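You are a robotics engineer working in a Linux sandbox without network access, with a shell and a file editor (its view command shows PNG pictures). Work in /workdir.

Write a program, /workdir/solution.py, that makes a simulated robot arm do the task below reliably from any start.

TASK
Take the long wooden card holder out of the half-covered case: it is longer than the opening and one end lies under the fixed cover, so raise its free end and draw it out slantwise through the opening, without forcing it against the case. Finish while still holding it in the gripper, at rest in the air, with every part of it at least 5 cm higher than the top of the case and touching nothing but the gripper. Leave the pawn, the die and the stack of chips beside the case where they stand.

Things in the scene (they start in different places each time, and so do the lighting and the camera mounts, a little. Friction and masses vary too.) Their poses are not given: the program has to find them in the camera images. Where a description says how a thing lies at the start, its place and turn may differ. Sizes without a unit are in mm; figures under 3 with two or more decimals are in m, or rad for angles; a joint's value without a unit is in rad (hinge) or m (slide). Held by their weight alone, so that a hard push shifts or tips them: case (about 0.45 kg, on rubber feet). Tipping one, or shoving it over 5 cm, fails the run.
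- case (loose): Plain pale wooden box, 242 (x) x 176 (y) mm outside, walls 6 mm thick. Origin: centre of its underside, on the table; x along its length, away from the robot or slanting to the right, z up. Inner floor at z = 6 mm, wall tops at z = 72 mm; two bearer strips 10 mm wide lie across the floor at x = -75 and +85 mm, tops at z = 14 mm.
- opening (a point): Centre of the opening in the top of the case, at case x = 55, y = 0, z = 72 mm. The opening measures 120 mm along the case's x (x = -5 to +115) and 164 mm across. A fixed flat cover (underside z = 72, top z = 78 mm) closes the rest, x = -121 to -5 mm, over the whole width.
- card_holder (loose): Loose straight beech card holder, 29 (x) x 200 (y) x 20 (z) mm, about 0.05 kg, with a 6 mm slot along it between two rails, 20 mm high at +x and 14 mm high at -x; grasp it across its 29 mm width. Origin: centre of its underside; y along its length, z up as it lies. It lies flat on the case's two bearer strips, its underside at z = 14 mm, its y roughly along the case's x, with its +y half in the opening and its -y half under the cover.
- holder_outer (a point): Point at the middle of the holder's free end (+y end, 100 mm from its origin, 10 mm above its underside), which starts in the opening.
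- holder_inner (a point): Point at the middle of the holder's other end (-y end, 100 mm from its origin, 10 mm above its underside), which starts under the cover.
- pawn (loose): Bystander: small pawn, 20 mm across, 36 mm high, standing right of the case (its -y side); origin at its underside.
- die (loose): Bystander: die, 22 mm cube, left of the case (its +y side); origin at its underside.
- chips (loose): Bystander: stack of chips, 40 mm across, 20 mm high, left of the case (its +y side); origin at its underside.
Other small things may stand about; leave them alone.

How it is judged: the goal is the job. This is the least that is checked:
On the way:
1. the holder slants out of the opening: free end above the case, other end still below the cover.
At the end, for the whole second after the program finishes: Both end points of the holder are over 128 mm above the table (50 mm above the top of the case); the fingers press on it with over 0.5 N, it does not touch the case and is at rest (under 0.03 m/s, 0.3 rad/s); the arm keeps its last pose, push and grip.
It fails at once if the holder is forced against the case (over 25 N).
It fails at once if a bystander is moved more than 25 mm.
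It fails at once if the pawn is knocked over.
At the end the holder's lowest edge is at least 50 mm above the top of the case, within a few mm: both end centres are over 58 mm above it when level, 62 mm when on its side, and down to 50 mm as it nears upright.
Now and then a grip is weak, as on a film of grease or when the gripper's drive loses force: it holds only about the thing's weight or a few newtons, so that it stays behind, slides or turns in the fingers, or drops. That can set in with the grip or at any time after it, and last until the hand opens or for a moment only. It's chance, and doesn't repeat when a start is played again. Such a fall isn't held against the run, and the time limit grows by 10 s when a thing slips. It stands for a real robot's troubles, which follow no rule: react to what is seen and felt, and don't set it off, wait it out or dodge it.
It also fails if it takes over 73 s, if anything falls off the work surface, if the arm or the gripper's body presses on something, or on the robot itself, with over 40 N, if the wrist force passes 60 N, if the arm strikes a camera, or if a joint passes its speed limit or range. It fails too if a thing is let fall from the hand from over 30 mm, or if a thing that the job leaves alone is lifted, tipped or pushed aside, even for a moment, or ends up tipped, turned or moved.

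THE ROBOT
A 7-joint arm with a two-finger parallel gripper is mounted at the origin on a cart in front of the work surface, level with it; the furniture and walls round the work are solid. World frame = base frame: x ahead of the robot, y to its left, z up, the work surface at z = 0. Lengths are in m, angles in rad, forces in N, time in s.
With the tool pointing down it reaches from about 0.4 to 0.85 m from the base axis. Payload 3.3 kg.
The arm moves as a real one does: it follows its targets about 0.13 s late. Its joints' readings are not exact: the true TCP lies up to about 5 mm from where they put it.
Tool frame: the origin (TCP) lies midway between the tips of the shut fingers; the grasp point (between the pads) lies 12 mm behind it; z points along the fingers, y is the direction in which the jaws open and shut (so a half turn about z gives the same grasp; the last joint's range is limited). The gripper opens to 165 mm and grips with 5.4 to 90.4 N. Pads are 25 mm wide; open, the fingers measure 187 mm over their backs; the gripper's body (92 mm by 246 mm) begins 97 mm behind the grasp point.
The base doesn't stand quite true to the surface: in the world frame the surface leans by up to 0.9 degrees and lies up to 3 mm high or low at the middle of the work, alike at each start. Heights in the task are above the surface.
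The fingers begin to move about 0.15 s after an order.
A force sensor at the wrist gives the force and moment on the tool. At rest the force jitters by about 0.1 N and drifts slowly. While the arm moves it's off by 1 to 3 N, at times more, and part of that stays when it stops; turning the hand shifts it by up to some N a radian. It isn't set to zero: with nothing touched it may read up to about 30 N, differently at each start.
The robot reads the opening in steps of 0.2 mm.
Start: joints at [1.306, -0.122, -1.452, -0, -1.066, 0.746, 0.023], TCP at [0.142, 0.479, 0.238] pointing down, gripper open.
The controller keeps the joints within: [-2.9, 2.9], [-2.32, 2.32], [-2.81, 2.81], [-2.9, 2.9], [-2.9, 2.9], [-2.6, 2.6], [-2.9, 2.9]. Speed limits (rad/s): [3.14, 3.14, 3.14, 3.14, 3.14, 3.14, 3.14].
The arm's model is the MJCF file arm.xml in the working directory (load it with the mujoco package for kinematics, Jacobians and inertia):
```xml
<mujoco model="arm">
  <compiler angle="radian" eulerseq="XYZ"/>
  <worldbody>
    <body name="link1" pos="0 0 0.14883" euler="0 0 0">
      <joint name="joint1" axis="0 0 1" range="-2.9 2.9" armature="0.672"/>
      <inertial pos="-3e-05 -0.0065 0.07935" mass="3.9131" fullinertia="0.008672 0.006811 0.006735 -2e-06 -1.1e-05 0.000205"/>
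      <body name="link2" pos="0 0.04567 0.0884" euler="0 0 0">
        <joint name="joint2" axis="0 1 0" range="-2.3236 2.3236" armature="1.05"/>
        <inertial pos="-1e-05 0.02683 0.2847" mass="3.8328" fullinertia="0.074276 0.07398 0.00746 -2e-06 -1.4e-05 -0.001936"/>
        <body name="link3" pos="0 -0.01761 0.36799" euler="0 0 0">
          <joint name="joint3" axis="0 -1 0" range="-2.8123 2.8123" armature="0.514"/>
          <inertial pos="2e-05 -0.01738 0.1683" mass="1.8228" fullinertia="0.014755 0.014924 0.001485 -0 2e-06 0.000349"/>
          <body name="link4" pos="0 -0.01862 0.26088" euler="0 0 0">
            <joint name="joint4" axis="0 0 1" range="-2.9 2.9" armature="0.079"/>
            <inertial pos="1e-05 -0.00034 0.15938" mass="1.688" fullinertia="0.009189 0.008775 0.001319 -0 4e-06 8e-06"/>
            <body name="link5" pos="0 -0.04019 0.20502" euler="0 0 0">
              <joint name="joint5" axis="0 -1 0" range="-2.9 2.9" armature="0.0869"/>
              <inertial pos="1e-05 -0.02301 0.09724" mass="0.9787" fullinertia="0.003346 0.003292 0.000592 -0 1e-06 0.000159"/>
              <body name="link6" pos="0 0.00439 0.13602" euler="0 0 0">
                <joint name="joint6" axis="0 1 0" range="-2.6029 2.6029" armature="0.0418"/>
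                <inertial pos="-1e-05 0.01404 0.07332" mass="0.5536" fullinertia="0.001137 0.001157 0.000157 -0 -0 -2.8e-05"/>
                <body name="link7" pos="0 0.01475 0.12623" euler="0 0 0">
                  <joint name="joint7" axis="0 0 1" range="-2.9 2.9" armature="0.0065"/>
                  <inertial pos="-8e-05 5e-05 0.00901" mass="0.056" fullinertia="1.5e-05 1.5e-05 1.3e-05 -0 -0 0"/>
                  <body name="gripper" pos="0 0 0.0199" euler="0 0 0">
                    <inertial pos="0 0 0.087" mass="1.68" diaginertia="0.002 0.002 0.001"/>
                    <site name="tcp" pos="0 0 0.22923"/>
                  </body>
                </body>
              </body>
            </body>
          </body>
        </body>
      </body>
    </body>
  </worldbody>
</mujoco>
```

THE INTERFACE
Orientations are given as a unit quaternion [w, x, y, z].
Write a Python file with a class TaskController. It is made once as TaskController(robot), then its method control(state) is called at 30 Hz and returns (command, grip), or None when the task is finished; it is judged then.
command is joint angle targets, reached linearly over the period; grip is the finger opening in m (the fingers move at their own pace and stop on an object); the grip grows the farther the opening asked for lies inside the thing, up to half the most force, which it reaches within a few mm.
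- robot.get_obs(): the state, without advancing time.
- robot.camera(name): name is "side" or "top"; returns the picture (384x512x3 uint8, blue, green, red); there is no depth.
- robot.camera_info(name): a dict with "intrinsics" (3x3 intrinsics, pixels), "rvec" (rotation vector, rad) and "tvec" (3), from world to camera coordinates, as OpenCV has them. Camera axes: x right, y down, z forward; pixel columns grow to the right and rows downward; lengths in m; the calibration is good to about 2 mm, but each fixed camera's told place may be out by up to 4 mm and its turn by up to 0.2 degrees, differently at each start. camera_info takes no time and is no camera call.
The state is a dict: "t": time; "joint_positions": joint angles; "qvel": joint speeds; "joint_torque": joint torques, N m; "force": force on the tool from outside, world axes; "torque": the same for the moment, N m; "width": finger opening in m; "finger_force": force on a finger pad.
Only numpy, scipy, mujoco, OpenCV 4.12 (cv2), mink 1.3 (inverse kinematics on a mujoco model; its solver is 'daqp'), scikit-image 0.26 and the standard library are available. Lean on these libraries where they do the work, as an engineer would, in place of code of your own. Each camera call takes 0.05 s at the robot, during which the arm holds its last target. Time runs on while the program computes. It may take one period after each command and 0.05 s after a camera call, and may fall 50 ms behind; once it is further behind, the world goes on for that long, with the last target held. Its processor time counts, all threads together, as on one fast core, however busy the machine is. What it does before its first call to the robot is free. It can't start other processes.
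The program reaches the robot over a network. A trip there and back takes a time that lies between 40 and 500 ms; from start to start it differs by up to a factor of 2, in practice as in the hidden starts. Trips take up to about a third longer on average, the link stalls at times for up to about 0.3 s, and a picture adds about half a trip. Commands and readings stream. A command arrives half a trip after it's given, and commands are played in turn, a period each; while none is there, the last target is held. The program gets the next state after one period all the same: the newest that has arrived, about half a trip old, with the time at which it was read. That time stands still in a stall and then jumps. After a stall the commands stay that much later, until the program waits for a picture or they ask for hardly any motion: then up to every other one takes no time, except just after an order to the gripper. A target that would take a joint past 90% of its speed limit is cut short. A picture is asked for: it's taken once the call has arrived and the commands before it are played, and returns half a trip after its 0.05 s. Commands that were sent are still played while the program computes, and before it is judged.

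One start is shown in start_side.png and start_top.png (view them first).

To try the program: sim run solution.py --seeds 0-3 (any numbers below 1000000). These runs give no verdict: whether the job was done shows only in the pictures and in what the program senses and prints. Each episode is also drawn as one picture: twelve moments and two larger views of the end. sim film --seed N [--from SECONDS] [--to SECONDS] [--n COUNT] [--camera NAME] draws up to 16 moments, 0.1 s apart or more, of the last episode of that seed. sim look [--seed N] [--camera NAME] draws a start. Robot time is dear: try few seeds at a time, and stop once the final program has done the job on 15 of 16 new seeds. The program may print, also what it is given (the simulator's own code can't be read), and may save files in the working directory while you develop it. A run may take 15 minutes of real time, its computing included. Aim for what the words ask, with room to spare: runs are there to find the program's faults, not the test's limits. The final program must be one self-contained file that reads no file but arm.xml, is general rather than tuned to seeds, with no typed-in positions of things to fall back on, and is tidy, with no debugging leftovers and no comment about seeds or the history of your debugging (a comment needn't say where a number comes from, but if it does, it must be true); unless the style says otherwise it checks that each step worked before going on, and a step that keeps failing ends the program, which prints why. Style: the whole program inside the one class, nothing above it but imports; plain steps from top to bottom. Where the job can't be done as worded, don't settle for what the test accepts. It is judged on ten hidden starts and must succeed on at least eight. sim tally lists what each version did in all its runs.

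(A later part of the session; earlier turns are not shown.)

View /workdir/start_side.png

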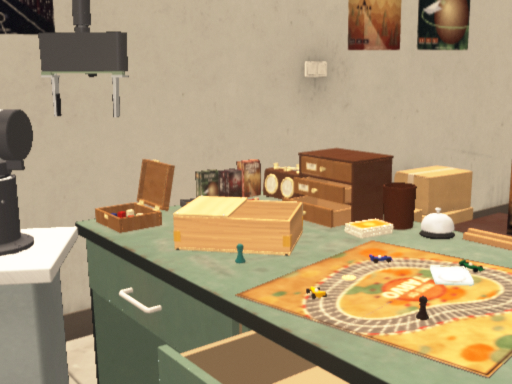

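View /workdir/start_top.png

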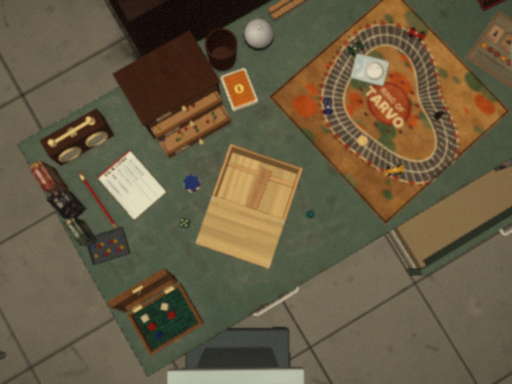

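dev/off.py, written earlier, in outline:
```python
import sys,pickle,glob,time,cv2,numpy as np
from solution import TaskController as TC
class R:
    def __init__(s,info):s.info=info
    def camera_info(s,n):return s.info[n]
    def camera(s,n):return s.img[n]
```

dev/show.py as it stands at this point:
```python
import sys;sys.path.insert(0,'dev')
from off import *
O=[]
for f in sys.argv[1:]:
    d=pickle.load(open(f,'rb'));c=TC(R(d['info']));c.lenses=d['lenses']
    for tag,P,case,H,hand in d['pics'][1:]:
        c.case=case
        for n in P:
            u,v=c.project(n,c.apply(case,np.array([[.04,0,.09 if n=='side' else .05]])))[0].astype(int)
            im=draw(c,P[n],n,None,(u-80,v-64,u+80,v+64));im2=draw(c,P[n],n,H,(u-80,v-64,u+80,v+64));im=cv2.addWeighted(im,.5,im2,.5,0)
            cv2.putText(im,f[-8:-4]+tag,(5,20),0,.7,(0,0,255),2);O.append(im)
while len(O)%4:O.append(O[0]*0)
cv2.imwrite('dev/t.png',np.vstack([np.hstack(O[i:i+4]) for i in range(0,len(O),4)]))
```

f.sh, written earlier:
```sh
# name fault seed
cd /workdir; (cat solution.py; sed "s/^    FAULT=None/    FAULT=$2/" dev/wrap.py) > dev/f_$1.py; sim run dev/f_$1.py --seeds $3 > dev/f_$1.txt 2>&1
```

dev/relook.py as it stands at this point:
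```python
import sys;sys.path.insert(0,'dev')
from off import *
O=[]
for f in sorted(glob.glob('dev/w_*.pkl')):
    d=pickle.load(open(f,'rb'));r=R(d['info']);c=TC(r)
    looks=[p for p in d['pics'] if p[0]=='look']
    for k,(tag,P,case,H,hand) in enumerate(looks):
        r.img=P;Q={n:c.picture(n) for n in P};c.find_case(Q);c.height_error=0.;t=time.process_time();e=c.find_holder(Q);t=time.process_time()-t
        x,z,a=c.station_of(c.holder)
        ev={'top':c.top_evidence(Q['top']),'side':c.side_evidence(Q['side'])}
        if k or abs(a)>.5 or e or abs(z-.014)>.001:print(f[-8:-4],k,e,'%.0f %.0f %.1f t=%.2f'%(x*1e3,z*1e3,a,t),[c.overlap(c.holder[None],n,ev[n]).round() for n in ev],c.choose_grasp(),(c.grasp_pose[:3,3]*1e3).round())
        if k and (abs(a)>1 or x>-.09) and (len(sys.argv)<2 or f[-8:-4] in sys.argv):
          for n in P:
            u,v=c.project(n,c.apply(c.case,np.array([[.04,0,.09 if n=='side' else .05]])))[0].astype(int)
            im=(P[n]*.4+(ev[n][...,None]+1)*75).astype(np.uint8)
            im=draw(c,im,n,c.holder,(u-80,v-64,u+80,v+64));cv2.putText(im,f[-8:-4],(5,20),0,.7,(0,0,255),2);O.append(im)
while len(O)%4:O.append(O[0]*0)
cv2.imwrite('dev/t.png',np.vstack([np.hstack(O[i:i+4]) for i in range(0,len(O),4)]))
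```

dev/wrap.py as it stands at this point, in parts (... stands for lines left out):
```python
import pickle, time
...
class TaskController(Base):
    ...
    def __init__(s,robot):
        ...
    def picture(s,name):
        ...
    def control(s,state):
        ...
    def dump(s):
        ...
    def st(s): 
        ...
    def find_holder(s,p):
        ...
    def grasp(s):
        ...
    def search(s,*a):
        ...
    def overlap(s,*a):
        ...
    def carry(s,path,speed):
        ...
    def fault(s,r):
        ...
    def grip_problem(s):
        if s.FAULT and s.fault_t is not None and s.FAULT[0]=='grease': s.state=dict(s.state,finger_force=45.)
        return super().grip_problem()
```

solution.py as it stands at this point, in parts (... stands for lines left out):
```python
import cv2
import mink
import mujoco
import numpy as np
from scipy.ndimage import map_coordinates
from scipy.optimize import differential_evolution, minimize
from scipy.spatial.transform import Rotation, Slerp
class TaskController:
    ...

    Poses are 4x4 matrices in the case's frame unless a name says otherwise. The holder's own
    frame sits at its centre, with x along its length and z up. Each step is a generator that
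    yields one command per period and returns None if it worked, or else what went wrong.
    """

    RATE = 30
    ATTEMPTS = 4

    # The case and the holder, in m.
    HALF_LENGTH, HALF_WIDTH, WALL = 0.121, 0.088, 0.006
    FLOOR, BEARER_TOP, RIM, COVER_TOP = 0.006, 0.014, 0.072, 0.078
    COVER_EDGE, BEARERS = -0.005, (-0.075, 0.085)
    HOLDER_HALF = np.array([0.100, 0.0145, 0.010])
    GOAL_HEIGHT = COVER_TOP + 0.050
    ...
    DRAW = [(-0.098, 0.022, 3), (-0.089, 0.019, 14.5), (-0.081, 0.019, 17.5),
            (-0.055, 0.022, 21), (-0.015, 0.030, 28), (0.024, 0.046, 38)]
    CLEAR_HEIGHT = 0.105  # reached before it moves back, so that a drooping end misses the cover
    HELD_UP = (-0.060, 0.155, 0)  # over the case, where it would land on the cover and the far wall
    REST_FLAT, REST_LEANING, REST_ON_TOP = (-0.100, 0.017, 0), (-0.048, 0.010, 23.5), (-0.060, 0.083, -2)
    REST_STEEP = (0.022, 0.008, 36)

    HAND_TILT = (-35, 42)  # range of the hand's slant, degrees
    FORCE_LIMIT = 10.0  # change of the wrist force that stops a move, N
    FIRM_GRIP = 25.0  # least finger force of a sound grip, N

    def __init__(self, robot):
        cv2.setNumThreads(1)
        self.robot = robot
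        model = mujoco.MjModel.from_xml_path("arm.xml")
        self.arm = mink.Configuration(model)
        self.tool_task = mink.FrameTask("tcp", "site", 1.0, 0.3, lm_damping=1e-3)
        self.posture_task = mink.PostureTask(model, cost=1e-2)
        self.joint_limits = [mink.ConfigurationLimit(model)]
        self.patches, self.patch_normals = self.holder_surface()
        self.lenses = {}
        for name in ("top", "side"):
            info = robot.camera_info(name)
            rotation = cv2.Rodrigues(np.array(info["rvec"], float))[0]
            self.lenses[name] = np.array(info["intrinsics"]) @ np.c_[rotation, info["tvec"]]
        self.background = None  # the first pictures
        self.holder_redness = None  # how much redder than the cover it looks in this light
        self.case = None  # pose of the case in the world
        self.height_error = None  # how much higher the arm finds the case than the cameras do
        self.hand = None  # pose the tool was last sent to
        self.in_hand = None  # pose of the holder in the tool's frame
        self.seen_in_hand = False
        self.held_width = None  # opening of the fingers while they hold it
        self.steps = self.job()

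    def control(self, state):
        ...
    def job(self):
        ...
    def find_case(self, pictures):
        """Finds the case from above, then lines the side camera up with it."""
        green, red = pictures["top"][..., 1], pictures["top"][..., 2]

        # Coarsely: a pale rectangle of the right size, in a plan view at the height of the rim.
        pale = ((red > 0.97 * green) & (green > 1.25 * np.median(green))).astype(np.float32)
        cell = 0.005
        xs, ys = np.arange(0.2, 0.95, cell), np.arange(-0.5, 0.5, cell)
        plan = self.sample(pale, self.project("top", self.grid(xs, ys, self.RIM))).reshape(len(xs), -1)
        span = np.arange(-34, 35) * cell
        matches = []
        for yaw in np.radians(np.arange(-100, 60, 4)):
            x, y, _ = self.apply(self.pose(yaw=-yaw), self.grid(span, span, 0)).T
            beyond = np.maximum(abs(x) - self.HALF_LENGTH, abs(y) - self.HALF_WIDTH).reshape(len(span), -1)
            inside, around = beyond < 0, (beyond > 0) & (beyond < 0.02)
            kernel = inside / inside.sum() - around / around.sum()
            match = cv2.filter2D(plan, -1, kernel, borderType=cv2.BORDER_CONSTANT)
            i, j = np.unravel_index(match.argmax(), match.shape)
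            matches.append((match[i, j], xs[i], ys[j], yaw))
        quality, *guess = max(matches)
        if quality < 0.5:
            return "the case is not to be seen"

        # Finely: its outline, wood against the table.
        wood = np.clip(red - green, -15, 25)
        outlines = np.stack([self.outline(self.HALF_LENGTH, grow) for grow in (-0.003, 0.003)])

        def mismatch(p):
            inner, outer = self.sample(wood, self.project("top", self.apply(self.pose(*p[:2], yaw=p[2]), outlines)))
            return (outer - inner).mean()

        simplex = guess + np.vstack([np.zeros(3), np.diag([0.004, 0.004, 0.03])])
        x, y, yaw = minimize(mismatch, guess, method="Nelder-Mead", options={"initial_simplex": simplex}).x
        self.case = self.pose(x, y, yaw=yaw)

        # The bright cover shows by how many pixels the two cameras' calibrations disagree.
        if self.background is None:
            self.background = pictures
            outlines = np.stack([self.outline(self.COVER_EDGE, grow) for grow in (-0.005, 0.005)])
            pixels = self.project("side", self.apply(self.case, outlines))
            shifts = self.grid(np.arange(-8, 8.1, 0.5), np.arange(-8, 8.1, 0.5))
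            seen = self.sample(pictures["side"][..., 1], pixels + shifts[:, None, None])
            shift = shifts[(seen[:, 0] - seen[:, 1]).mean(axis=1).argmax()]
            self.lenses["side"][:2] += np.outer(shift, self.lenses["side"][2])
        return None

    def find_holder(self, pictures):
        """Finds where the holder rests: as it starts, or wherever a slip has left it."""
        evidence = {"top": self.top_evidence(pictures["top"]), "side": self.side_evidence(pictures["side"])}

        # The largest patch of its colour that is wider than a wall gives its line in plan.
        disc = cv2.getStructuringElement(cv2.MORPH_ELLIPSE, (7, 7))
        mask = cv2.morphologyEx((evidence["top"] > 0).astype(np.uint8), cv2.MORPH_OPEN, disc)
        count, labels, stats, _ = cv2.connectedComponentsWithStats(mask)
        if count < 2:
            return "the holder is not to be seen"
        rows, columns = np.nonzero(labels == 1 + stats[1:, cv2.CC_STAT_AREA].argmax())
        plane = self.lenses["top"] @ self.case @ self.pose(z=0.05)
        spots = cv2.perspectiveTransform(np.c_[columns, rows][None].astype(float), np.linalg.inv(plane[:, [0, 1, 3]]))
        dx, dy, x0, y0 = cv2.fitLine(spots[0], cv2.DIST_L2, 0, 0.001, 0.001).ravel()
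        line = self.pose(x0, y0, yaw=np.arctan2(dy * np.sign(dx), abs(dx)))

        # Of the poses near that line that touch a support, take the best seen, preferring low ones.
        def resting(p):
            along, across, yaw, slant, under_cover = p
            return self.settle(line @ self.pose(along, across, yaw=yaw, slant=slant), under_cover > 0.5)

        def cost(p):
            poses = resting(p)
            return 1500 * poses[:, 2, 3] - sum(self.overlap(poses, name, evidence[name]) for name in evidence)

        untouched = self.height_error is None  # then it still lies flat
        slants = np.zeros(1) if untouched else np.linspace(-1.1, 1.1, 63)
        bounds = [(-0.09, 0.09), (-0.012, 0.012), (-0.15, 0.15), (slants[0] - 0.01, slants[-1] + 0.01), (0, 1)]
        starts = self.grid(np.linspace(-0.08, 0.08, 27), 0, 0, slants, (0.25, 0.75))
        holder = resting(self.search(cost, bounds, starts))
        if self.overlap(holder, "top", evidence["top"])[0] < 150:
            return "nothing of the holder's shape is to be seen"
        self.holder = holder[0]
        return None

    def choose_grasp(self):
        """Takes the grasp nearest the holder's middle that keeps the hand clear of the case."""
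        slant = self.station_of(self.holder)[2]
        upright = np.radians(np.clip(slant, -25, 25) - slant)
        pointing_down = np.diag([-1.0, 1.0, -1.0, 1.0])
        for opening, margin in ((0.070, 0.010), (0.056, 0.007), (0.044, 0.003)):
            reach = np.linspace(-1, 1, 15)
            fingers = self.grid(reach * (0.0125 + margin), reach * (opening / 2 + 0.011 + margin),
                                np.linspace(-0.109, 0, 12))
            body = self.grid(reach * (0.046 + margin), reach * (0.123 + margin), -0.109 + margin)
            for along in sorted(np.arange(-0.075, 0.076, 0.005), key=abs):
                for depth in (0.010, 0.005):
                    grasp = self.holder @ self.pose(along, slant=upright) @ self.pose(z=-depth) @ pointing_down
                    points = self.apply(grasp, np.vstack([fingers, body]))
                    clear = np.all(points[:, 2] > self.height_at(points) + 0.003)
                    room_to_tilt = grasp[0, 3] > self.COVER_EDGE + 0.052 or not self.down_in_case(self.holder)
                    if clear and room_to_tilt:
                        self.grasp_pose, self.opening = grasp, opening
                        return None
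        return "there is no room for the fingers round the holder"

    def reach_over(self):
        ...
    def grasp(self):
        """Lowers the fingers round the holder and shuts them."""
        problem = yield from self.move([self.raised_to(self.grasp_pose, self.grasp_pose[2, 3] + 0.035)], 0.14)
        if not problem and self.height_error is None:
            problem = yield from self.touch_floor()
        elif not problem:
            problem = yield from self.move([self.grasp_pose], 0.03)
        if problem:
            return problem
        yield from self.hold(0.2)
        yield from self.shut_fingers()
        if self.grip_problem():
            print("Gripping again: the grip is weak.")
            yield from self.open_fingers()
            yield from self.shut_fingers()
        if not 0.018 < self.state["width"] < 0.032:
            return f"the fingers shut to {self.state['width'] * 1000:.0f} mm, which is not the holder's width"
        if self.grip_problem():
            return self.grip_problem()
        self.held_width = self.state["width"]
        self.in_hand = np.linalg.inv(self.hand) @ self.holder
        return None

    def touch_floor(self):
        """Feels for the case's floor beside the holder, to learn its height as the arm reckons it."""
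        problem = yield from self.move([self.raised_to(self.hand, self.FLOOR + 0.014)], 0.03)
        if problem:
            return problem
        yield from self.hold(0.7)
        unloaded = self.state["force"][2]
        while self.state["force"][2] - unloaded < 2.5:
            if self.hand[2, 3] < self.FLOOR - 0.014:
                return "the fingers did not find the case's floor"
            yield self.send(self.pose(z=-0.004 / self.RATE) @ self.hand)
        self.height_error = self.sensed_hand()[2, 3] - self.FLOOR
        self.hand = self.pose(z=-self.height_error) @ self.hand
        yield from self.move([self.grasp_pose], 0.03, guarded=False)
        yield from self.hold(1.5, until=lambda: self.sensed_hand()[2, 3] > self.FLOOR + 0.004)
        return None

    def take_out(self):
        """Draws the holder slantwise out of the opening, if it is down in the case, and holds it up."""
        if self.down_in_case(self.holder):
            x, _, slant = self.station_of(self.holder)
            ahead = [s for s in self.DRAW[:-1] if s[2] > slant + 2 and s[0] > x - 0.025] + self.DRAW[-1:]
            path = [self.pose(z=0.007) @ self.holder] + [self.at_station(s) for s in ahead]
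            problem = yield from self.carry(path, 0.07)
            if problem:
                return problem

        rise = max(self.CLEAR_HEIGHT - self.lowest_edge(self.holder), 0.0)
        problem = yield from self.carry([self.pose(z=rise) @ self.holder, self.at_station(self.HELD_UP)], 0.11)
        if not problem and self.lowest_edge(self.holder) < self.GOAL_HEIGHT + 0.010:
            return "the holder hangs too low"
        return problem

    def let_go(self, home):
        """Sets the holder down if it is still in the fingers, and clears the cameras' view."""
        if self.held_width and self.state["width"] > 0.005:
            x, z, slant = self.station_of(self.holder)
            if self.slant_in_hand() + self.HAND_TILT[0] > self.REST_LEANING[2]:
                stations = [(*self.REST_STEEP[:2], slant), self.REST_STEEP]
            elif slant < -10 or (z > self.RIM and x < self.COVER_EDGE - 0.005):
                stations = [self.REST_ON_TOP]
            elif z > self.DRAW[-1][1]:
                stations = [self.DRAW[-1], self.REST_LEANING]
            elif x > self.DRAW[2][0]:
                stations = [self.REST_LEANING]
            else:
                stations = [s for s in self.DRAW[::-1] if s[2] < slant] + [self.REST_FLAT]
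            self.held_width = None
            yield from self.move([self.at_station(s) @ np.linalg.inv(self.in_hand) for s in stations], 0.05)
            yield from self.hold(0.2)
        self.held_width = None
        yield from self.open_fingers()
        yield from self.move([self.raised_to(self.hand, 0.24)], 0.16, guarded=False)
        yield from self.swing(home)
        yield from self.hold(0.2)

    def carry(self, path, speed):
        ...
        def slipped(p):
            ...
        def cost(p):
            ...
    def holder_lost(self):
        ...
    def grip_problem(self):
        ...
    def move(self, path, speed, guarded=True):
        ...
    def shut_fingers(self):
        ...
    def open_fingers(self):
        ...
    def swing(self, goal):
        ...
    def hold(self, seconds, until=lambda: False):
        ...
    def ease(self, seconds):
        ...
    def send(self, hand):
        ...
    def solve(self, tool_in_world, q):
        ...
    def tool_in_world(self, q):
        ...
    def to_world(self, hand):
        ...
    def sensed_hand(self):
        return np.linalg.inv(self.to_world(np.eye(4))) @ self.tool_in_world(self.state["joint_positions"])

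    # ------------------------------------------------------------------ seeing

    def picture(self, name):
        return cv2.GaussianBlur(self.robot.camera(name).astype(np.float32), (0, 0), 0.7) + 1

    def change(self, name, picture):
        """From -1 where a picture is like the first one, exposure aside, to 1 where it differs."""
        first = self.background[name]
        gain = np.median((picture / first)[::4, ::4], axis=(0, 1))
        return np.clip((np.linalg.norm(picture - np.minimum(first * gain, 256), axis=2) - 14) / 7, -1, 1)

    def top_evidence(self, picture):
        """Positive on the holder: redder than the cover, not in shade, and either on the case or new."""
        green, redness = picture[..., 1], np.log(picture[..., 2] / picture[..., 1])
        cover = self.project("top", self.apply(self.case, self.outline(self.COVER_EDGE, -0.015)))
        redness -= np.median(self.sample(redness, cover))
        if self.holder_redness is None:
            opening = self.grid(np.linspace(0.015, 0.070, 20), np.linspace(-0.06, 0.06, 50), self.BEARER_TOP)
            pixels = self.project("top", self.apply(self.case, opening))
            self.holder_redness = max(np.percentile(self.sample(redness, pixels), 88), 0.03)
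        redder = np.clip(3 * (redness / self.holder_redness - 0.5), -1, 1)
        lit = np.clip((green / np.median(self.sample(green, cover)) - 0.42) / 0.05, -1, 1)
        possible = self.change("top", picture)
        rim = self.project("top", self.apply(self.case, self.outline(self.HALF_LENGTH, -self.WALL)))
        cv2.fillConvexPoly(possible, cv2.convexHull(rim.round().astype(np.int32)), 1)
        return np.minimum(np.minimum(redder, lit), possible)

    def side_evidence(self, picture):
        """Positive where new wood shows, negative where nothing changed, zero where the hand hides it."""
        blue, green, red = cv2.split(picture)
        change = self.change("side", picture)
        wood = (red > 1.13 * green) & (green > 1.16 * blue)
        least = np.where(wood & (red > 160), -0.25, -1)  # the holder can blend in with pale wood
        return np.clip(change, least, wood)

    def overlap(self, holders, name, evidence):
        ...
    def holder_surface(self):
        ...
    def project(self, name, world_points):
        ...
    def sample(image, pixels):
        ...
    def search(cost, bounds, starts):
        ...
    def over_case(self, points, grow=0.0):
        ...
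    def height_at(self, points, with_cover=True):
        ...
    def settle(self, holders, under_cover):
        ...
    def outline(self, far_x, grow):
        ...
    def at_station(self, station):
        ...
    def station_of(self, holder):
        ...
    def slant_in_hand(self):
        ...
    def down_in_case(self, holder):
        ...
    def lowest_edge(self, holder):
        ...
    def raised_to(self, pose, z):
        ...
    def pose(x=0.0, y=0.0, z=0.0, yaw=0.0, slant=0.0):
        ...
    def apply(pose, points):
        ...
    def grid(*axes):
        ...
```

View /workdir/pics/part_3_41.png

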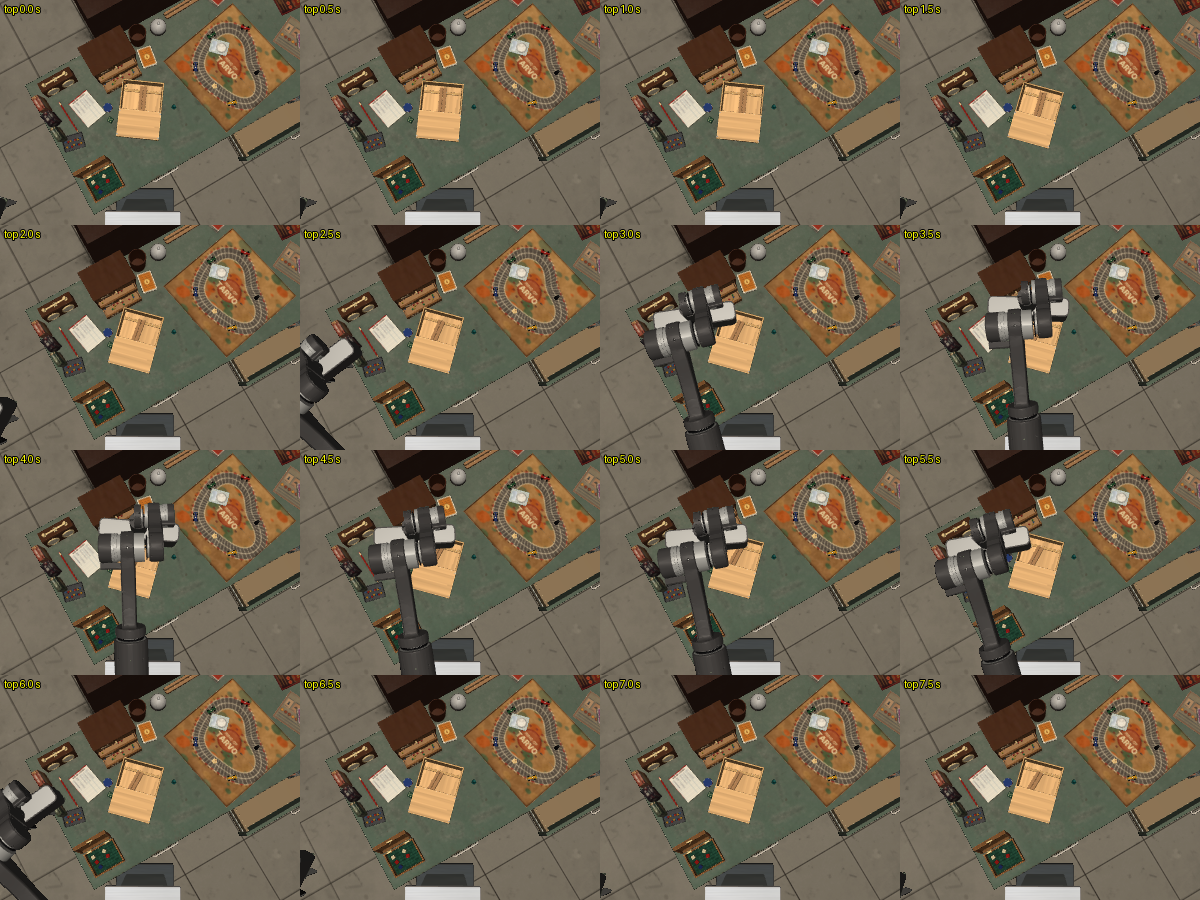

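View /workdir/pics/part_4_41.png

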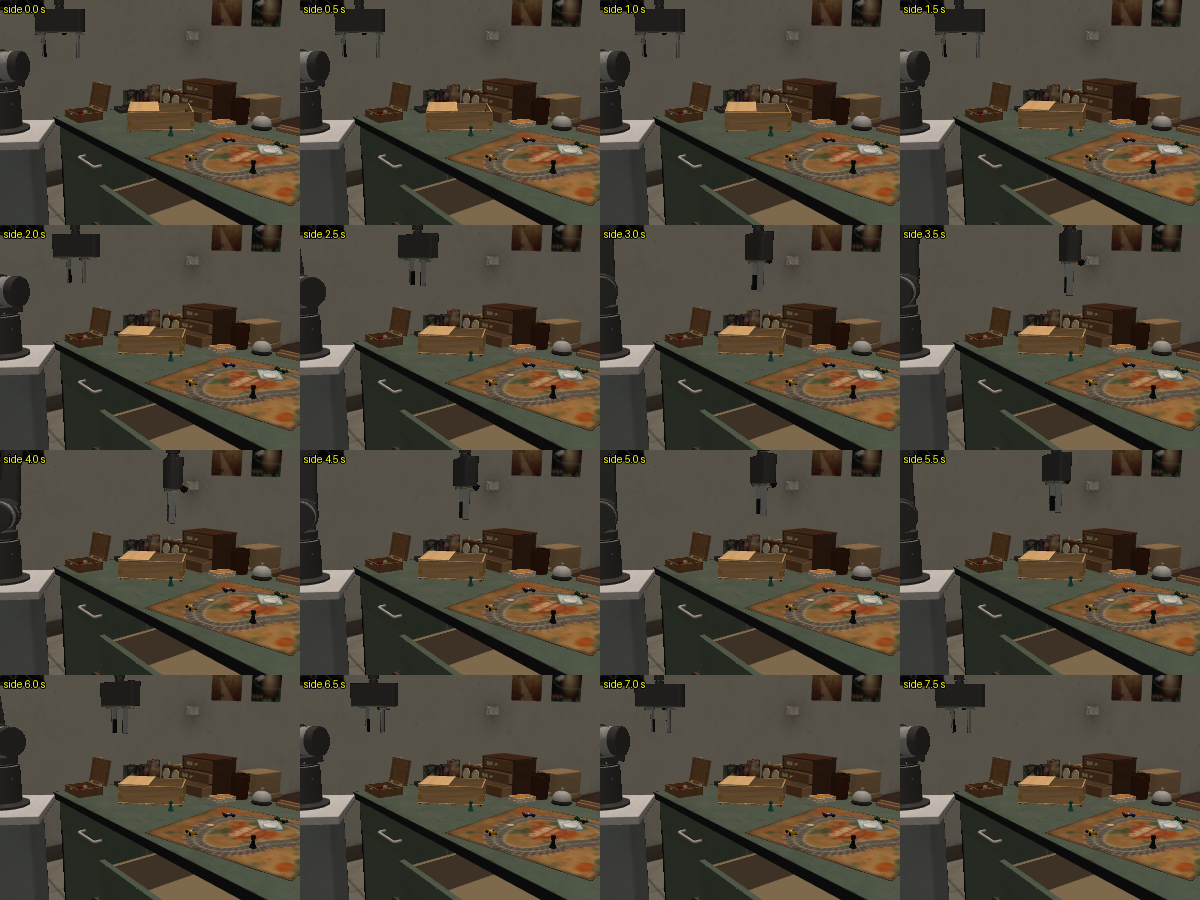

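```bash
cd /workdir; python - <<'E'
s=open('solution.py').read()
def rep(a,b):
    global s
    assert s.count(a)==1,a
    s=s.replace(a,b)
def between(a,b,new):
    global s
    i=s.index(a);j=s.index(b,i);s=s[:i]+new+s[j:]
between("        # The bright cover shows","    def find_holder",'''        if self.untouched:
            self.background = pictures
        self.lenses["side"][:2] += np.outer(self.cover_shift(pictures["side"]), self.lenses["side"][2])
        return None

''')
rep('''        untouched = self.height_error is None  # then it still lies flat
        slants = np.zeros(1) if untouched''','''        slants = np.zeros(1) if self.untouched''')
rep("        self.background = None  # the first pictures\n","        self.untouched = True  # the holder still lies flat in the case, as it starts\n        self.background = None  # pictures taken while it did\n")
rep("if self.holder_redness is None:","if self.untouched:")
rep('''        problem = yield from self.move([self.raised_to(self.grasp_pose, self''','''        if np.linalg.norm(self.cover_shift(self.picture("side"))) > 2.5:
            return "the case has moved since it was found"
        yield from self.hold(0.2)
        self.untouched = False
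        problem = yield from self.move([self.raised_to(self.grasp_pose, self''')
rep('''    def change(self''','''    def cover_shift(self, picture):
        """How many pixels the bright cover lies from where it is expected in a side picture."""
        outlines = np.stack([self.outline(self.COVER_EDGE, grow) for grow in (-0.005, 0.005)])
        pixels = self.project("side", self.apply(self.case, outlines))
        shifts = self.grid(np.arange(-8, 8.1, 0.5), np.arange(-8, 8.1, 0.5))
        brightness = self.sample(picture[..., 1], pixels + shifts[:, None, None])
        return shifts[(brightness[:, 0] - brightness[:, 1]).mean(axis=1).argmax()]

    def change(self''')
rep("is like the first one,","is like the background,")
rep("FIRM_GRIP = 25.0","FIRM_GRIP = 36.0")
rep("ATTEMPTS = 4","ATTEMPTS = 5")
open('solution.py','w').write(s)
E
cat > dev/cs.py <<'E'
import sys;sys.path.insert(0,'dev')
from off import *
for f in sorted(glob.glob('dev/w_*.pkl')):
    d=pickle.load(open(f,'rb'));r=R(d['info']);c=TC(r)
    looks=[p for p in d['pics'] if p[0]=='look'];out=[]
    for k,(tag,P,case,H,hand) in enumerate(looks):
        r.img=P;Q={n:c.picture(n) for n in P};L=c.lenses['side'].copy();c.find_case(Q);c.find_holder(Q);c.untouched=False
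        x,z,a=c.station_of(c.holder);x1,z1,a1=c.station_of(H)
        out.append('%s d(%.0f %.0f %.0f)'%(((c.lenses['side']-L)[:2,3]/L[2,3]).round(1),(x-x1)*1e3,(z-z1)*1e3,a-a1))
    print(f[-8:-4],*out)
# reach of the extreme hand tilts
c=TC(r);q0=np.array([1.306,-0.122,-1.452,0,-1.066,0.746,0.023]);D=np.diag([-1.,1,-1,1])
for cx,cy,yaw in((.575,.01,0.04),(.575,-.11,-.8),(.5,0,-.8),(.5,-.11,.04),(.575,.01,-.8)):
    c.case=c.pose(cx,cy,yaw=yaw);res=[]
    for x,z,t in((.1,.14,-35),(.13,.2,-35),(.03,.28,-35),(.09,.09,-35),(.14,.2,42)):
        q=q0.copy();q[0]=0
        for tt in np.linspace(0,t,30): g=c.to_world(c.pose(x,0,z,slant=np.radians(tt))@D);q=c.solve(g,q)
        res.append('%.4f'%np.abs(c.tool_in_world(q)-g).max())
    print(res,q.round(2))
E
OMP_NUM_THREADS=1 python dev/cs.py
python - <<'E'
s=open('/workdir/dev/wrap.py').read()
s=s.replace("        return super().grip_problem()","        if s.FAULT and s.fault_t is not None and s.FAULT[0]=='weak': s.state=dict(s.state,finger_force=10.)\n        return super().grip_problem()")
open('/workdir/dev/wrap.py','w').write(s)
E
bash dev/f.sh a "('weak',1,-70,0)" 41; bash dev/f.sh b "('weak',2,95,0)" 35;  cat dev/f_[a-b].txt | grep -v "run$\|printed\|drawn"
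```

```text
0527 [ 0.  -1.5] d(0 0 -0)
0735 [1.5 0.5] d(0 -0 0) [0. 0.] d(0 0 -0) [-0.5  0. ] d(-0 0 -0)
1241 [-0.5 -1. ] d(0 -0 0)
1301 [ 1.5 -2. ] d(-0 0 -0)
9299 [ 0.5 -0.5] d(0 0 -0) [0. 0.] d(-0 -0 0)
9326 [-1. -2.] d(0 -0 0) [0. 0.] d(0 0 -0)
9391 [-3.5 -0.5] d(-0 -0 0)
7980 [ 3. -2.] d(-0 0 -0)
0113 [0.5 0.5] d(-0 0 -0)
0314 [-3.  -1.5] d(0 -0 0)
1205 [-0.5  1. ] d(-0 -0 0)
1389 [-1.5 -0.5] d(-0 0 -0)
8545 [ 3. -1.] d(-0 0 -0)
9016 [0.5 1. ] d(0 -0 0) [0. 0.] d(0 0 -0)
9321 [-0.5 -1.5] d(0 0 -0) [0. 0.] d(-0 -0 0)
9425 [-1.  0.] d(-0 0 -0) [0. 0.] d(0 -0 0)
9026 [-0.5  1. ] d(-0 -0 0) [0. 0.] d(42 -8 22) [0.5 0. ] d(-0 -0 0) [0. 0.] d(-1 2 -1)
6877 [-2.   0.5] d(-0 0 -0) [0. 0.] d(0 0 0)
3717 [ 1. -3.] d(-0 0 -0) [-0.5  0.5] d(1 1 0)
0302 [-1. -1.] d(-0 -0 0)
5675 [2.5 1. ] d(-0 0 -0) [0. 0.] d(-0 0 -0)
8240 [ 3.  -2.5] d(0 0 0) [0.5 0. ] d(-0 0 0)
8475 [1. 1.] d(0 0 0) [0.5 0. ] d(-0 0 -0)
3017 [0.  0.5] d(0 0 0) [ 1.5 -0.5] d(0 -2 1)
2975 [0. 2.] d(0 0 0) [0. 0.] d(0 0 0)
1961 [ 2. -1.] d(0 0 0) [0. 0.] d(0 0 0)
4356 [ 1.5 -0.5] d(0 0 0) [0. 0.] d(0 0 0)
8616 [-3.   0.5] d(0 0 0) [-0.5  0. ] d(-1 3 -1)
1048 [-0.5 -0.5] d(0 0 0)
9684 [0. 0.] d(0 0 0) [0. 0.] d(0 0 0)
0599 [2. 0.] d(0 0 0)
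1257 [ 3.5 -2.5] d(0 0 0)
1309 [ 0.  -2.5] d(0 0 0)
3642 [ 0. -1.] d(0 0 0) [2.  0.5] d(6 -8 22)
8524 [-5.  -1.5] d(0 0 0)
9093 [-1.5  0.5] d(0 0 0)
0612 [-1.  -2.5] d(0 0 0)
9605 [-1.   0.5] d(0 0 0)
7234 [-1.  -1.5] d(0 0 0)
8383 [ 0.  -1.5] d(0 0 0)
8901 [ 1.5 -1. ] d(0 0 0)
7540 [-1.  -1.5] d(0 0 0)
['0.0002', '0.0007', '0.0001', '0.0001', '0.0001'] [ 0.04 -0.28 -1.89  0.   -0.71  0.09 -0.01]
['0.0001', '0.0002', '0.0001', '0.0001', '0.0001'] [ 0.07 -0.16 -1.83 -0.63 -0.78  0.26  1.08]
['0.0001', '0.0001', '0.0000', '0.0001', '0.0001'] [ 0.36 -0.33 -1.97 -0.7  -0.91  0.34  1.31]
['0.0001', '0.0001', '0.0001', '0.0001', '0.0001'] [-0.33 -0.44 -2.    0.31 -0.79  0.12 -0.48]
['0.0001', '0.0001', '0.0001', '0.0001', '0.0001'] [ 0.32 -0.13 -1.81 -0.71 -0.84  0.36  1.3 ]
seed 41: ran (47.53 s, 3.15 s of it while the program computed)
  peaks (forces smoothed over 0.04 s; joint_speed as a share of its limit): {'wrist_N': 16.16, 'joint_speed': 0.33}
    t 0.0 look x0 -91 z0 14 slant 0.0 y -4 yaw 1 case [0.5682 0.0135] -5.6 red 0.079
    t 3.0 grasp the case has moved since it was found [49. -3. 14.] 0.07 dz 0.0 w 70.1
    Attempt 1 failed: the case has moved since it was found.
    t 6.4 look x0 -111 z0 14 slant 0.0 y 29 yaw -14 case [0.5484 0.0299] -15.0 red 0.092
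    /workdir/dev/w_1799220697690.pkl
    t 18.1 grasp None [49. 13. 19.] 0.07 dz 5.4 w 29.5
    FAULT ('weak', 1, -70, 0) t 19.9
    t 23.0 carry x0 26 z0 47 slant 38.8 y 13 yaw -0 | slip [2.  2.5 0.8] seen 768 dF 3.5 ff 43 the grip is weak
    Attempt 2 failed: the grip is weak.
    t 29.3 look x0 -68 z0 14 slant 0.1 y 7 yaw -35 case [0.5485 0.0299] -14.9 red 0.092
    t 37.8 grasp the fingers shut to 17 mm, which is not the holder's width [ 50. -19.  19.] 0.07 dz 5.4 w 17.1
    Attempt 3 failed: the fingers shut to 17 mm, which is not the holder's width.
    t 42.2 look x0 -54 z0 6 slant 19.7 y -2 yaw -50 case [0.5483 0.03  ] -15.0 red 0.092
    Attempt 4 failed: there is no room for the fingers round the holder.
    t 42.2 look x0 -54 z0 6 slant 19.7 y -3 yaw -49 case [0.5483 0.0301] -15.1 red 0.092
    Attempt 5 failed: there is no room for the fingers round the holder.
    Giving up after 5 attempts.
seed 35: ran (38.99 s, 1.69 s of it while the program computed)
  peaks (forces smoothed over 0.04 s; joint_speed as a share of its limit): {'wrist_N': 10.23, 'joint_speed': 0.33}
    t 0.0 look x0 -107 z0 14 slant 0.0 y -12 yaw 2 case [ 0.5124 -0.0803] 0.3 red 0.103
    /workdir/dev/w_1799220740219.pkl
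    t 12.6 grasp None [48. -9. 14.] 0.07 dz 5.6 w 28.7
    t 17.4 carry x0 27 z0 47 slant 38.4 y -9 yaw -0 | slip [2.8 0.1 0.4] seen 853 dF 2.3 ff 45 
    FAULT ('weak', 2, 95, 0) t 17.9
    t 20.4 carry x0 -61 z0 154 slant 0.0 y -9 yaw -0 | slip [-0.7 -0.6  0. ] seen 1045 dF 2.0 ff 45 the grip is weak
    Attempt 1 failed: the grip is weak.
    t 26.5 look x0 -60 z0 80 slant -2.5 y -9 yaw 2 case [ 0.5124 -0.0803] 0.2 red 0.103
    t 35.1 grasp None [39. -9. 76.] 0.07 dz 5.6 w 28.7
    t 37.2 carry x0 -58 z0 154 slant 0.2 y -9 yaw -0 | slip [ 2.1 -1.   0.2] seen 1022 dF 2.5 ff 45 
    Done at 37.2 s: the holder is held clear above the case.
```

```bash
cd /workdir; python dev/show.py dev/w_1799220697690.pkl; sim film --seed 41 --from 17.5 --to 28 --n 16
```

View /workdir/dev/t.png

```text
picture: /workdir/pics/part_5_41.png
```

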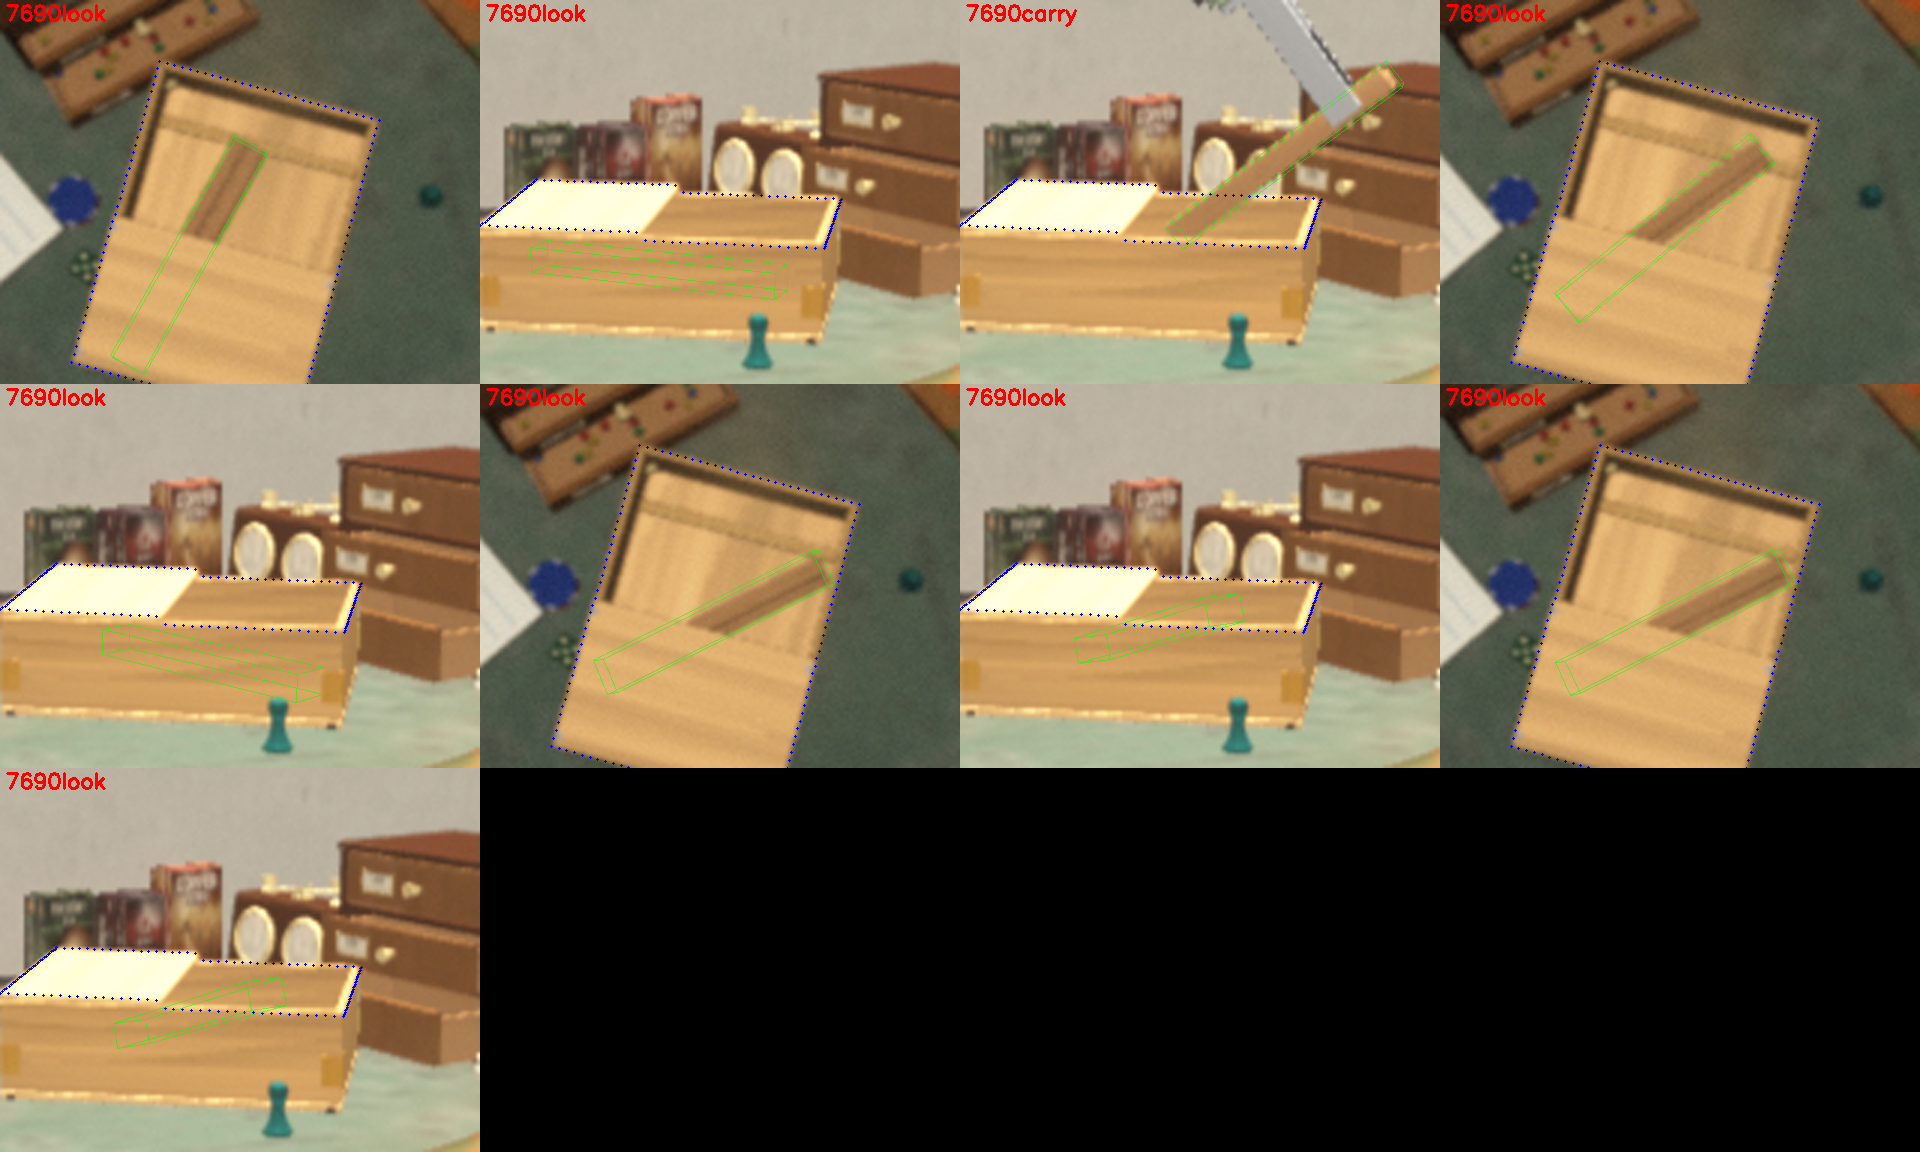

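```bash
cd /workdir; python - <<'E'
s=open('solution.py').read()
def rep(a,b):
    global s
    assert s.count(a)==1,a
    s=s.replace(a,b)
def between(a,b,new):
    global s
    i=s.index(a);j=s.index(b,i);s=s[:i]+new+s[j:]
between("        for opening, margin in","        return \"there is no room",'''        for depth, opening, margin in self.GRASPS:
            reach = np.linspace(-1, 1, 15)
            fingers = self.grid(reach * (0.0125 + margin), reach * (opening / 2 + 0.011 + margin),
                                np.linspace(-0.109, 0, 12))
            body = self.grid(reach * (0.046 + margin), reach * (0.123 + margin), -0.109 + margin)
            for along in sorted(np.arange(-0.075, 0.076, 0.005), key=abs):
                grasp = self.holder @ self.pose(along, slant=upright) @ self.pose(z=-depth) @ pointing_down
                points = self.apply(grasp, np.vstack([fingers, body]))
                clear = np.all(points[:, 2] > self.height_at(points) + 0.002)
                room_to_tilt = grasp[0, 3] > self.COVER_EDGE + 0.052 or not self.down_in_case(self.holder)
                if clear and room_to_tilt:
                    self.grasp_pose, self.opening = grasp, opening
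                    return None
''')
rep('''    HAND_TILT =''','''    # Grasps, best first: depth of the fingertips below the holder's centre, opening, margin to the case.
    GRASPS = [(0.013, 0.070, 0.010), (0.013, 0.056, 0.006), (0.007, 0.070, 0.010),
              (0.007, 0.056, 0.006), (0.013, 0.044, 0.003), (0.007, 0.044, 0.003)]

    HAND_TILT =''')
rep("self.FLOOR + 0.004)","self.FLOOR + 0.003)")
rep("if not 0.018 < self.state[\"width\"] < 0.032:","if not 0.013 < self.state[\"width\"] < 0.032:  # it may lie on its side")
rep("(red > 160), -0.25, -1)","(red > 160), -0.5, -1)")
rep('''            x, _, slant = self.station_of(self.holder)
            ahead''','''            x, z, slant = self.station_of(self.holder)
            lift = 0.007 + (max(self.BEARER_TOP - z, 0) if slant < 10 else 0)
            ahead''')
rep("[self.pose(z=0.007) @ self.holder]","[self.pose(z=lift) @ self.holder]")
rep(''' and s[0] > x - 0.025] + self.DRAW[-1:]''',''' and (slant < 10 or s[0] > x - 0.025)]''')
rep("[self.at_station(s) for s in ahead]","[self.at_station(s) for s in ahead + self.DRAW[-1:]]")
open('solution.py','w').write(s)
E
cat > dev/cs.py <<'E'
import sys;sys.path.insert(0,'dev')
from off import *
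for f in sorted(glob.glob('dev/w_*.pkl')):
    d=pickle.load(open(f,'rb'));r=R(d['info']);c=TC(r)
    looks=[p for p in d['pics'] if p[0]=='look'];out=[]
    for k,(tag,P,case,H,hand) in enumerate(looks):
        c.untouched=k==0 or (k==1 and f[-8:-4] in('3642','7690'))
        r.img=P;Q={n:c.picture(n) for n in P};c.find_case(Q);c.find_holder(Q);g=c.choose_grasp()
        x,z,a=c.station_of(c.holder);x1,z1,a1=c.station_of(H)
        out.append('| %.0f %.0f %.0f d(%.0f %.0f %.0f) %s'%(x*1e3,z*1e3,a,(x-x1)*1e3,(z-z1)*1e3,a-a1,g or (np.r_[c.grasp_pose[[0,2],3],c.opening]*1e3).round()))
    print(f[-8:-4],*out)
E
OMP_NUM_THREADS=1 python dev/cs.py
bash dev/f.sh a "('weak',1,-70,0)" 41; bash dev/f.sh b "('weak',1,-70,0)" 36-38;  cat dev/f_[a-b].txt | grep -v "run$\|printed\|drawn"
```

```text
0527 | -107 14 -0 d(-0 0 -0) [48. 11. 70.]
0735 | -101 14 -0 d(0 -0 0) [49. 11. 70.] | -101 14 -0 d(0 0 -0) [49. 11. 70.] | -7 73 -0 d(0 0 -0) [88. 69. 70.]
1241 | -101 14 -0 d(0 -0 0) [49. 11. 70.]
1301 | -94 14 0 d(-0 0 -0) [51. 11. 70.]
9299 | -103 14 0 d(-0 0 -0) [47. 11. 70.] | -103 14 0 d(-0 -0 0) [47. 11. 70.]
9326 | -101 14 0 d(0 -0 0) [49. 11. 70.] | -100 14 0 d(-0 0 -0) [49. 11. 70.]
9391 | -99 14 0 d(-0 0 -0) [51. 11. 70.]
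7980 | -108 14 0 d(0 -0 0) [52. 11. 70.]
0113 | -101 14 -0 d(-0 0 -0) [49. 11. 70.]
0314 | -100 14 0 d(0 -0 0) [49. 11. 70.]
1205 | -99 14 0 d(-0 -0 0) [51. 11. 70.]
1389 | -106 14 0 d(-0 -0 0) [49. 11. 70.]
8545 | -99 14 0 d(-0 -0 0) [51. 11. 70.]
9016 | -103 14 0 d(-0 -0 0) [47. 11. 70.] | -102 14 0 d(0 0 -0) [48. 11. 70.]
9321 | -95 14 -0 d(0 0 -0) [50. 11. 70.] | -95 14 0 d(-0 -0 0) [50. 11. 70.]
9425 | -101 14 -0 d(-0 0 -0) [49. 11. 70.] | -106 14 0 d(0 -0 0) [49. 11. 70.]
9026 | -101 14 0 d(-0 -0 0) [49. 11. 70.] | -45 6 22 d(41 -8 22) [49. 41. 70.] | -42 6 23 d(-0 -0 0) [52. 42. 70.] | -43 8 22 d(-1 2 -1) [50. 43. 56.]
6877 | -98 14 -0 d(-0 0 -0) [51. 11. 70.] | -60 6 20 d(0 0 0) [51. 46. 70.]
3717 | -101 14 0 d(-0 -0 0) [49. 11. 70.] | -60 80 -2 d(1 1 0) [40. 73. 70.]
0302 | -99 14 -0 d(-0 0 -0) [51. 11. 70.]
5675 | -102 14 -0 d(-0 0 -0) [48. 11. 70.] | -100 14 0 d(-0 0 -0) [50. 11. 70.]
8240 | -108 14 0 d(0 0 0) [47. 11. 70.] | -59 6 21 d(-0 0 -0) [50. 44. 70.]
8475 | -96 14 0 d(-0 -0 0) [49. 11. 70.] | -43 6 23 d(0 -0 0) [50. 42. 70.]
3017 | -95 14 0 d(0 -0 0) [50. 11. 70.] | -59 78 -2 d(0 -2 1) [41. 72. 70.]
2975 | -100 14 0 d(0 0 0) [49. 11. 70.] | -15 76 -2 d(-0 -0 0) [76. 70. 70.]
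1961 | -107 14 0 d(-0 -0 0) [48. 11. 70.] | -87 14 0 d(-0 -0 0) [48. 11. 70.]
4356 | -97 14 0 d(0 0 0) [47. 11. 70.] | -62 6 20 d(0 0 -0) [51. 45. 70.]
8616 | -99 14 0 d(0 0 0) [51. 11. 70.] | 43 88 -24 d(-1 2 -1) [62. 44. 56.]
1048 | -99 14 0 d(0 0 -0) [51. 11. 70.]
9684 | -101 14 0 d(-0 -0 0) [49. 11. 70.] | -66 6 20 d(0 -0 0) [47. 44. 44.]
0599 | -101 14 0 d(-0 -0 0) [48. 11. 70.]
1257 | -96 14 -0 d(-0 0 -0) [49. 11. 70.]
1309 | -106 14 0 d(-0 -0 0) [49. 11. 70.]
3642 | -91 14 -0 d(0 0 -0) [49. 11. 70.] | -111 14 0 d(-1 -0 0) [49. 12. 56.]
8524 | -101 14 0 d(0 0 0) [49. 11. 70.]
9093 | -108 14 -0 d(0 0 -0) [52. 11. 70.]
0612 | -94 14 -0 d(-0 0 -0) [51. 11. 70.]
9605 | -101 14 -0 d(-0 0 -0) [49. 11. 70.]
7234 | -99 14 0 d(0 0 0) [51. 11. 70.]
8383 | -99 14 0 d(0 0 -0) [51. 11. 70.]
8901 | -101 14 -0 d(0 0 0) [49. 11. 70.]
7540 | -98 14 0 d(-0 -0 0) [52. 11. 70.]
7690 | -91 14 -0 d(0 0 -0) [49. 11. 70.] | -111 14 0 d(0 0 0) [49. 11. 56.] | -68 14 0 d(0 0 0) [50. 17. 70.] | -55 6 19 d(-1 -0 -0) there is no room for the fingers round the holder | -58 6 15 d(-4 0 -5) [49. 52. 44.]
0219 | -107 14 0 d(-0 -0 0) [48. 11. 70.] | -60 80 -3 d(-0 0 -0) [39. 73. 70.]
seed 41: ran (51.83 s, 3.25 s of it while the program computed)
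  peaks (forces smoothed over 0.04 s; joint_speed as a share of its limit): {'wrist_N': 18.75, 'joint_speed': 0.33}
    t 0.0 look x0 -91 z0 14 slant -0.0 y -3 yaw 1 case [0.5682 0.0135] -5.6 red 0.079
    t 3.0 grasp the case has moved since it was found [49. -3. 11.] 0.07 dz 0.0 w 70.1
    Attempt 1 failed: the case has moved since it was found.
    t 6.4 look x0 -111 z0 14 slant 0.0 y 29 yaw -14 case [0.5484 0.0299] -15.0 red 0.092
    /workdir/dev/w_1799220853680.pkl
    t 18.0 grasp None [49. 13. 11.] 0.056 dz 5.5 w 30.2
    FAULT ('weak', 1, -70, 0) t 19.9
    t 23.1 carry x0 25 z0 47 slant 38.6 y 13 yaw -0 | slip [1.4 2.4 0.6] seen 736 dF 3.8 ff 42 the grip is weak
    Attempt 2 failed: the grip is weak.
    t 29.3 look x0 -67 z0 14 slant -0.1 y 10 yaw -37 case [0.5483 0.0301] -15.0 red 0.092
    t 37.8 grasp None [ 50. -17.  17.] 0.07 dz 5.5 w 16.6
    t 40.3 carry x0 -73 z0 15 slant -0.4 y 3 yaw -37 | slip [  0.7  33.  -27.4] seen 84 dF 22.3 ff 43 the hand met resistance
    Attempt 3 failed: the hand met resistance.
    t 46.3 look x0 -74 z0 20 slant -1.6 y -2 yaw -43 case [0.5483 0.0299] -15.1 red 0.092
    Attempt 4 failed: there is no room for the fingers round the holder.
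    t 46.3 look x0 -59 z0 6 slant 19.1 y 1 yaw -49 case [0.5484 0.0299] -15.0 red 0.092
    Attempt 5 failed: there is no room for the fingers round the holder.
    Giving up after 5 attempts.
seed 36: ran (38.18 s, 1.72 s of it while the program computed)
  peaks (forces smoothed over 0.04 s; joint_speed as a share of its limit): {'wrist_N': 10.38, 'joint_speed': 0.33}
    t 0.0 look x0 -101 z0 14 slant 0.6 y -0 yaw 2 case [ 0.5145 -0.0909] -26.2 red 0.109
    /workdir/dev/w_1799220901110.pkl
    t 11.7 grasp None [49.  2. 12.] 0.07 dz 5.5 w 28.9
    FAULT ('weak', 1, -70, 0) t 13.1
    t 16.1 carry x0 25 z0 47 slant 38.0 y 2 yaw -0 | slip [1.1 0.5 0. ] seen 872 dF 2.3 ff 45 the grip is weak
    Attempt 1 failed: the grip is weak.
    t 22.7 look x0 -49 z0 6 slant 22.0 y -1 yaw -2 case [ 0.5143 -0.0908] -26.3 red 0.109
    t 30.8 grasp None [49. -1. 43.] 0.07 dz 5.5 w 28.7
    t 33.7 carry x0 25 z0 46 slant 39.1 y -1 yaw 0 | slip [0.4 1.1 1.1] seen 884 dF 1.9 ff 45 
    t 36.6 carry x0 -58 z0 153 slant -0.4 y -1 yaw 0 | slip [ 2.2 -3.2 -0.4] seen 1032 dF 3.1 ff 45 
    Done at 36.6 s: the holder is held clear above the case.
seed 37: ran (38.51 s, 1.52 s of it while the program computed)
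  peaks (forces smoothed over 0.04 s; joint_speed as a share of its limit): {'wrist_N': 10.4, 'joint_speed': 0.33}
    t 0.0 look x0 -101 z0 14 slant 0.0 y -2 yaw -3 case [ 0.5652 -0.0012] -11.5 red 0.102
    /workdir/dev/w_1799220901568.pkl
    t 11.9 grasp None [48. -4. 11.] 0.07 dz 5.1 w 28.7
    FAULT ('weak', 1, -70, 0) t 13.5
    t 16.4 carry x0 29 z0 45 slant 39.3 y -4 yaw 0 | slip [ 2.5 -0.6  1.3] seen 796 dF 2.9 ff 45 the grip is weak
    Attempt 1 failed: the grip is weak.
    t 22.9 look x0 -51 z0 6 slant 21.7 y -4 yaw 1 case [ 0.565  -0.0012] -11.6 red 0.102
    t 31.0 grasp None [48. -4. 42.] 0.07 dz 5.1 w 28.7
    t 33.9 carry x0 26 z0 45 slant 38.9 y -4 yaw -0 | slip [ 1.2 -0.7  0.9] seen 795 dF 2.2 ff 45 
    t 36.9 carry x0 -60 z0 159 slant -0.6 y -4 yaw -0 | slip [ 0.1  2.6 -0.6] seen 862 dF 1.8 ff 45 
    Done at 36.9 s: the holder is held clear above the case.
seed 38: ran (39.72 s, 1.61 s of it while the program computed)
  peaks (forces smoothed over 0.04 s; joint_speed as a share of its limit): {'wrist_N': 8.99, 'joint_speed': 0.33}
    t 0.0 look x0 -94 z0 14 slant -0.0 y -11 yaw 0 case [ 0.5644 -0.0597] -15.1 red 0.153
    /workdir/dev/w_1799220902117.pkl
    t 11.6 grasp None [ 51. -11.  11.] 0.07 dz 5.7 w 28.9
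    FAULT ('weak', 1, -70, 0) t 13.0
    t 16.0 carry x0 27 z0 46 slant 39.0 y -11 yaw -0 | slip [2.  0.7 1. ] seen 847 dF 2.0 ff 45 the grip is weak
    Attempt 1 failed: the grip is weak.
    t 22.7 look x0 -54 z0 11 slant 19.7 y -9 yaw 2 case [ 0.5643 -0.0596] -15.0 red 0.153
    Gripping again: the grip is weak.
    t 32.5 grasp None [50. -9. 46.] 0.07 dz 5.7 w 28.7
    t 35.3 carry x0 32 z0 43 slant 40.3 y -9 yaw 0 | slip [ 4.2 -2.8  2.3] seen 814 dF 1.7 ff 45 
    t 38.1 carry x0 -60 z0 156 slant 0.4 y -9 yaw 0 | slip [-0.5  1.4  0.4] seen 880 dF 2.2 ff 45 
    Done at 38.1 s: the holder is held clear above the case.
```

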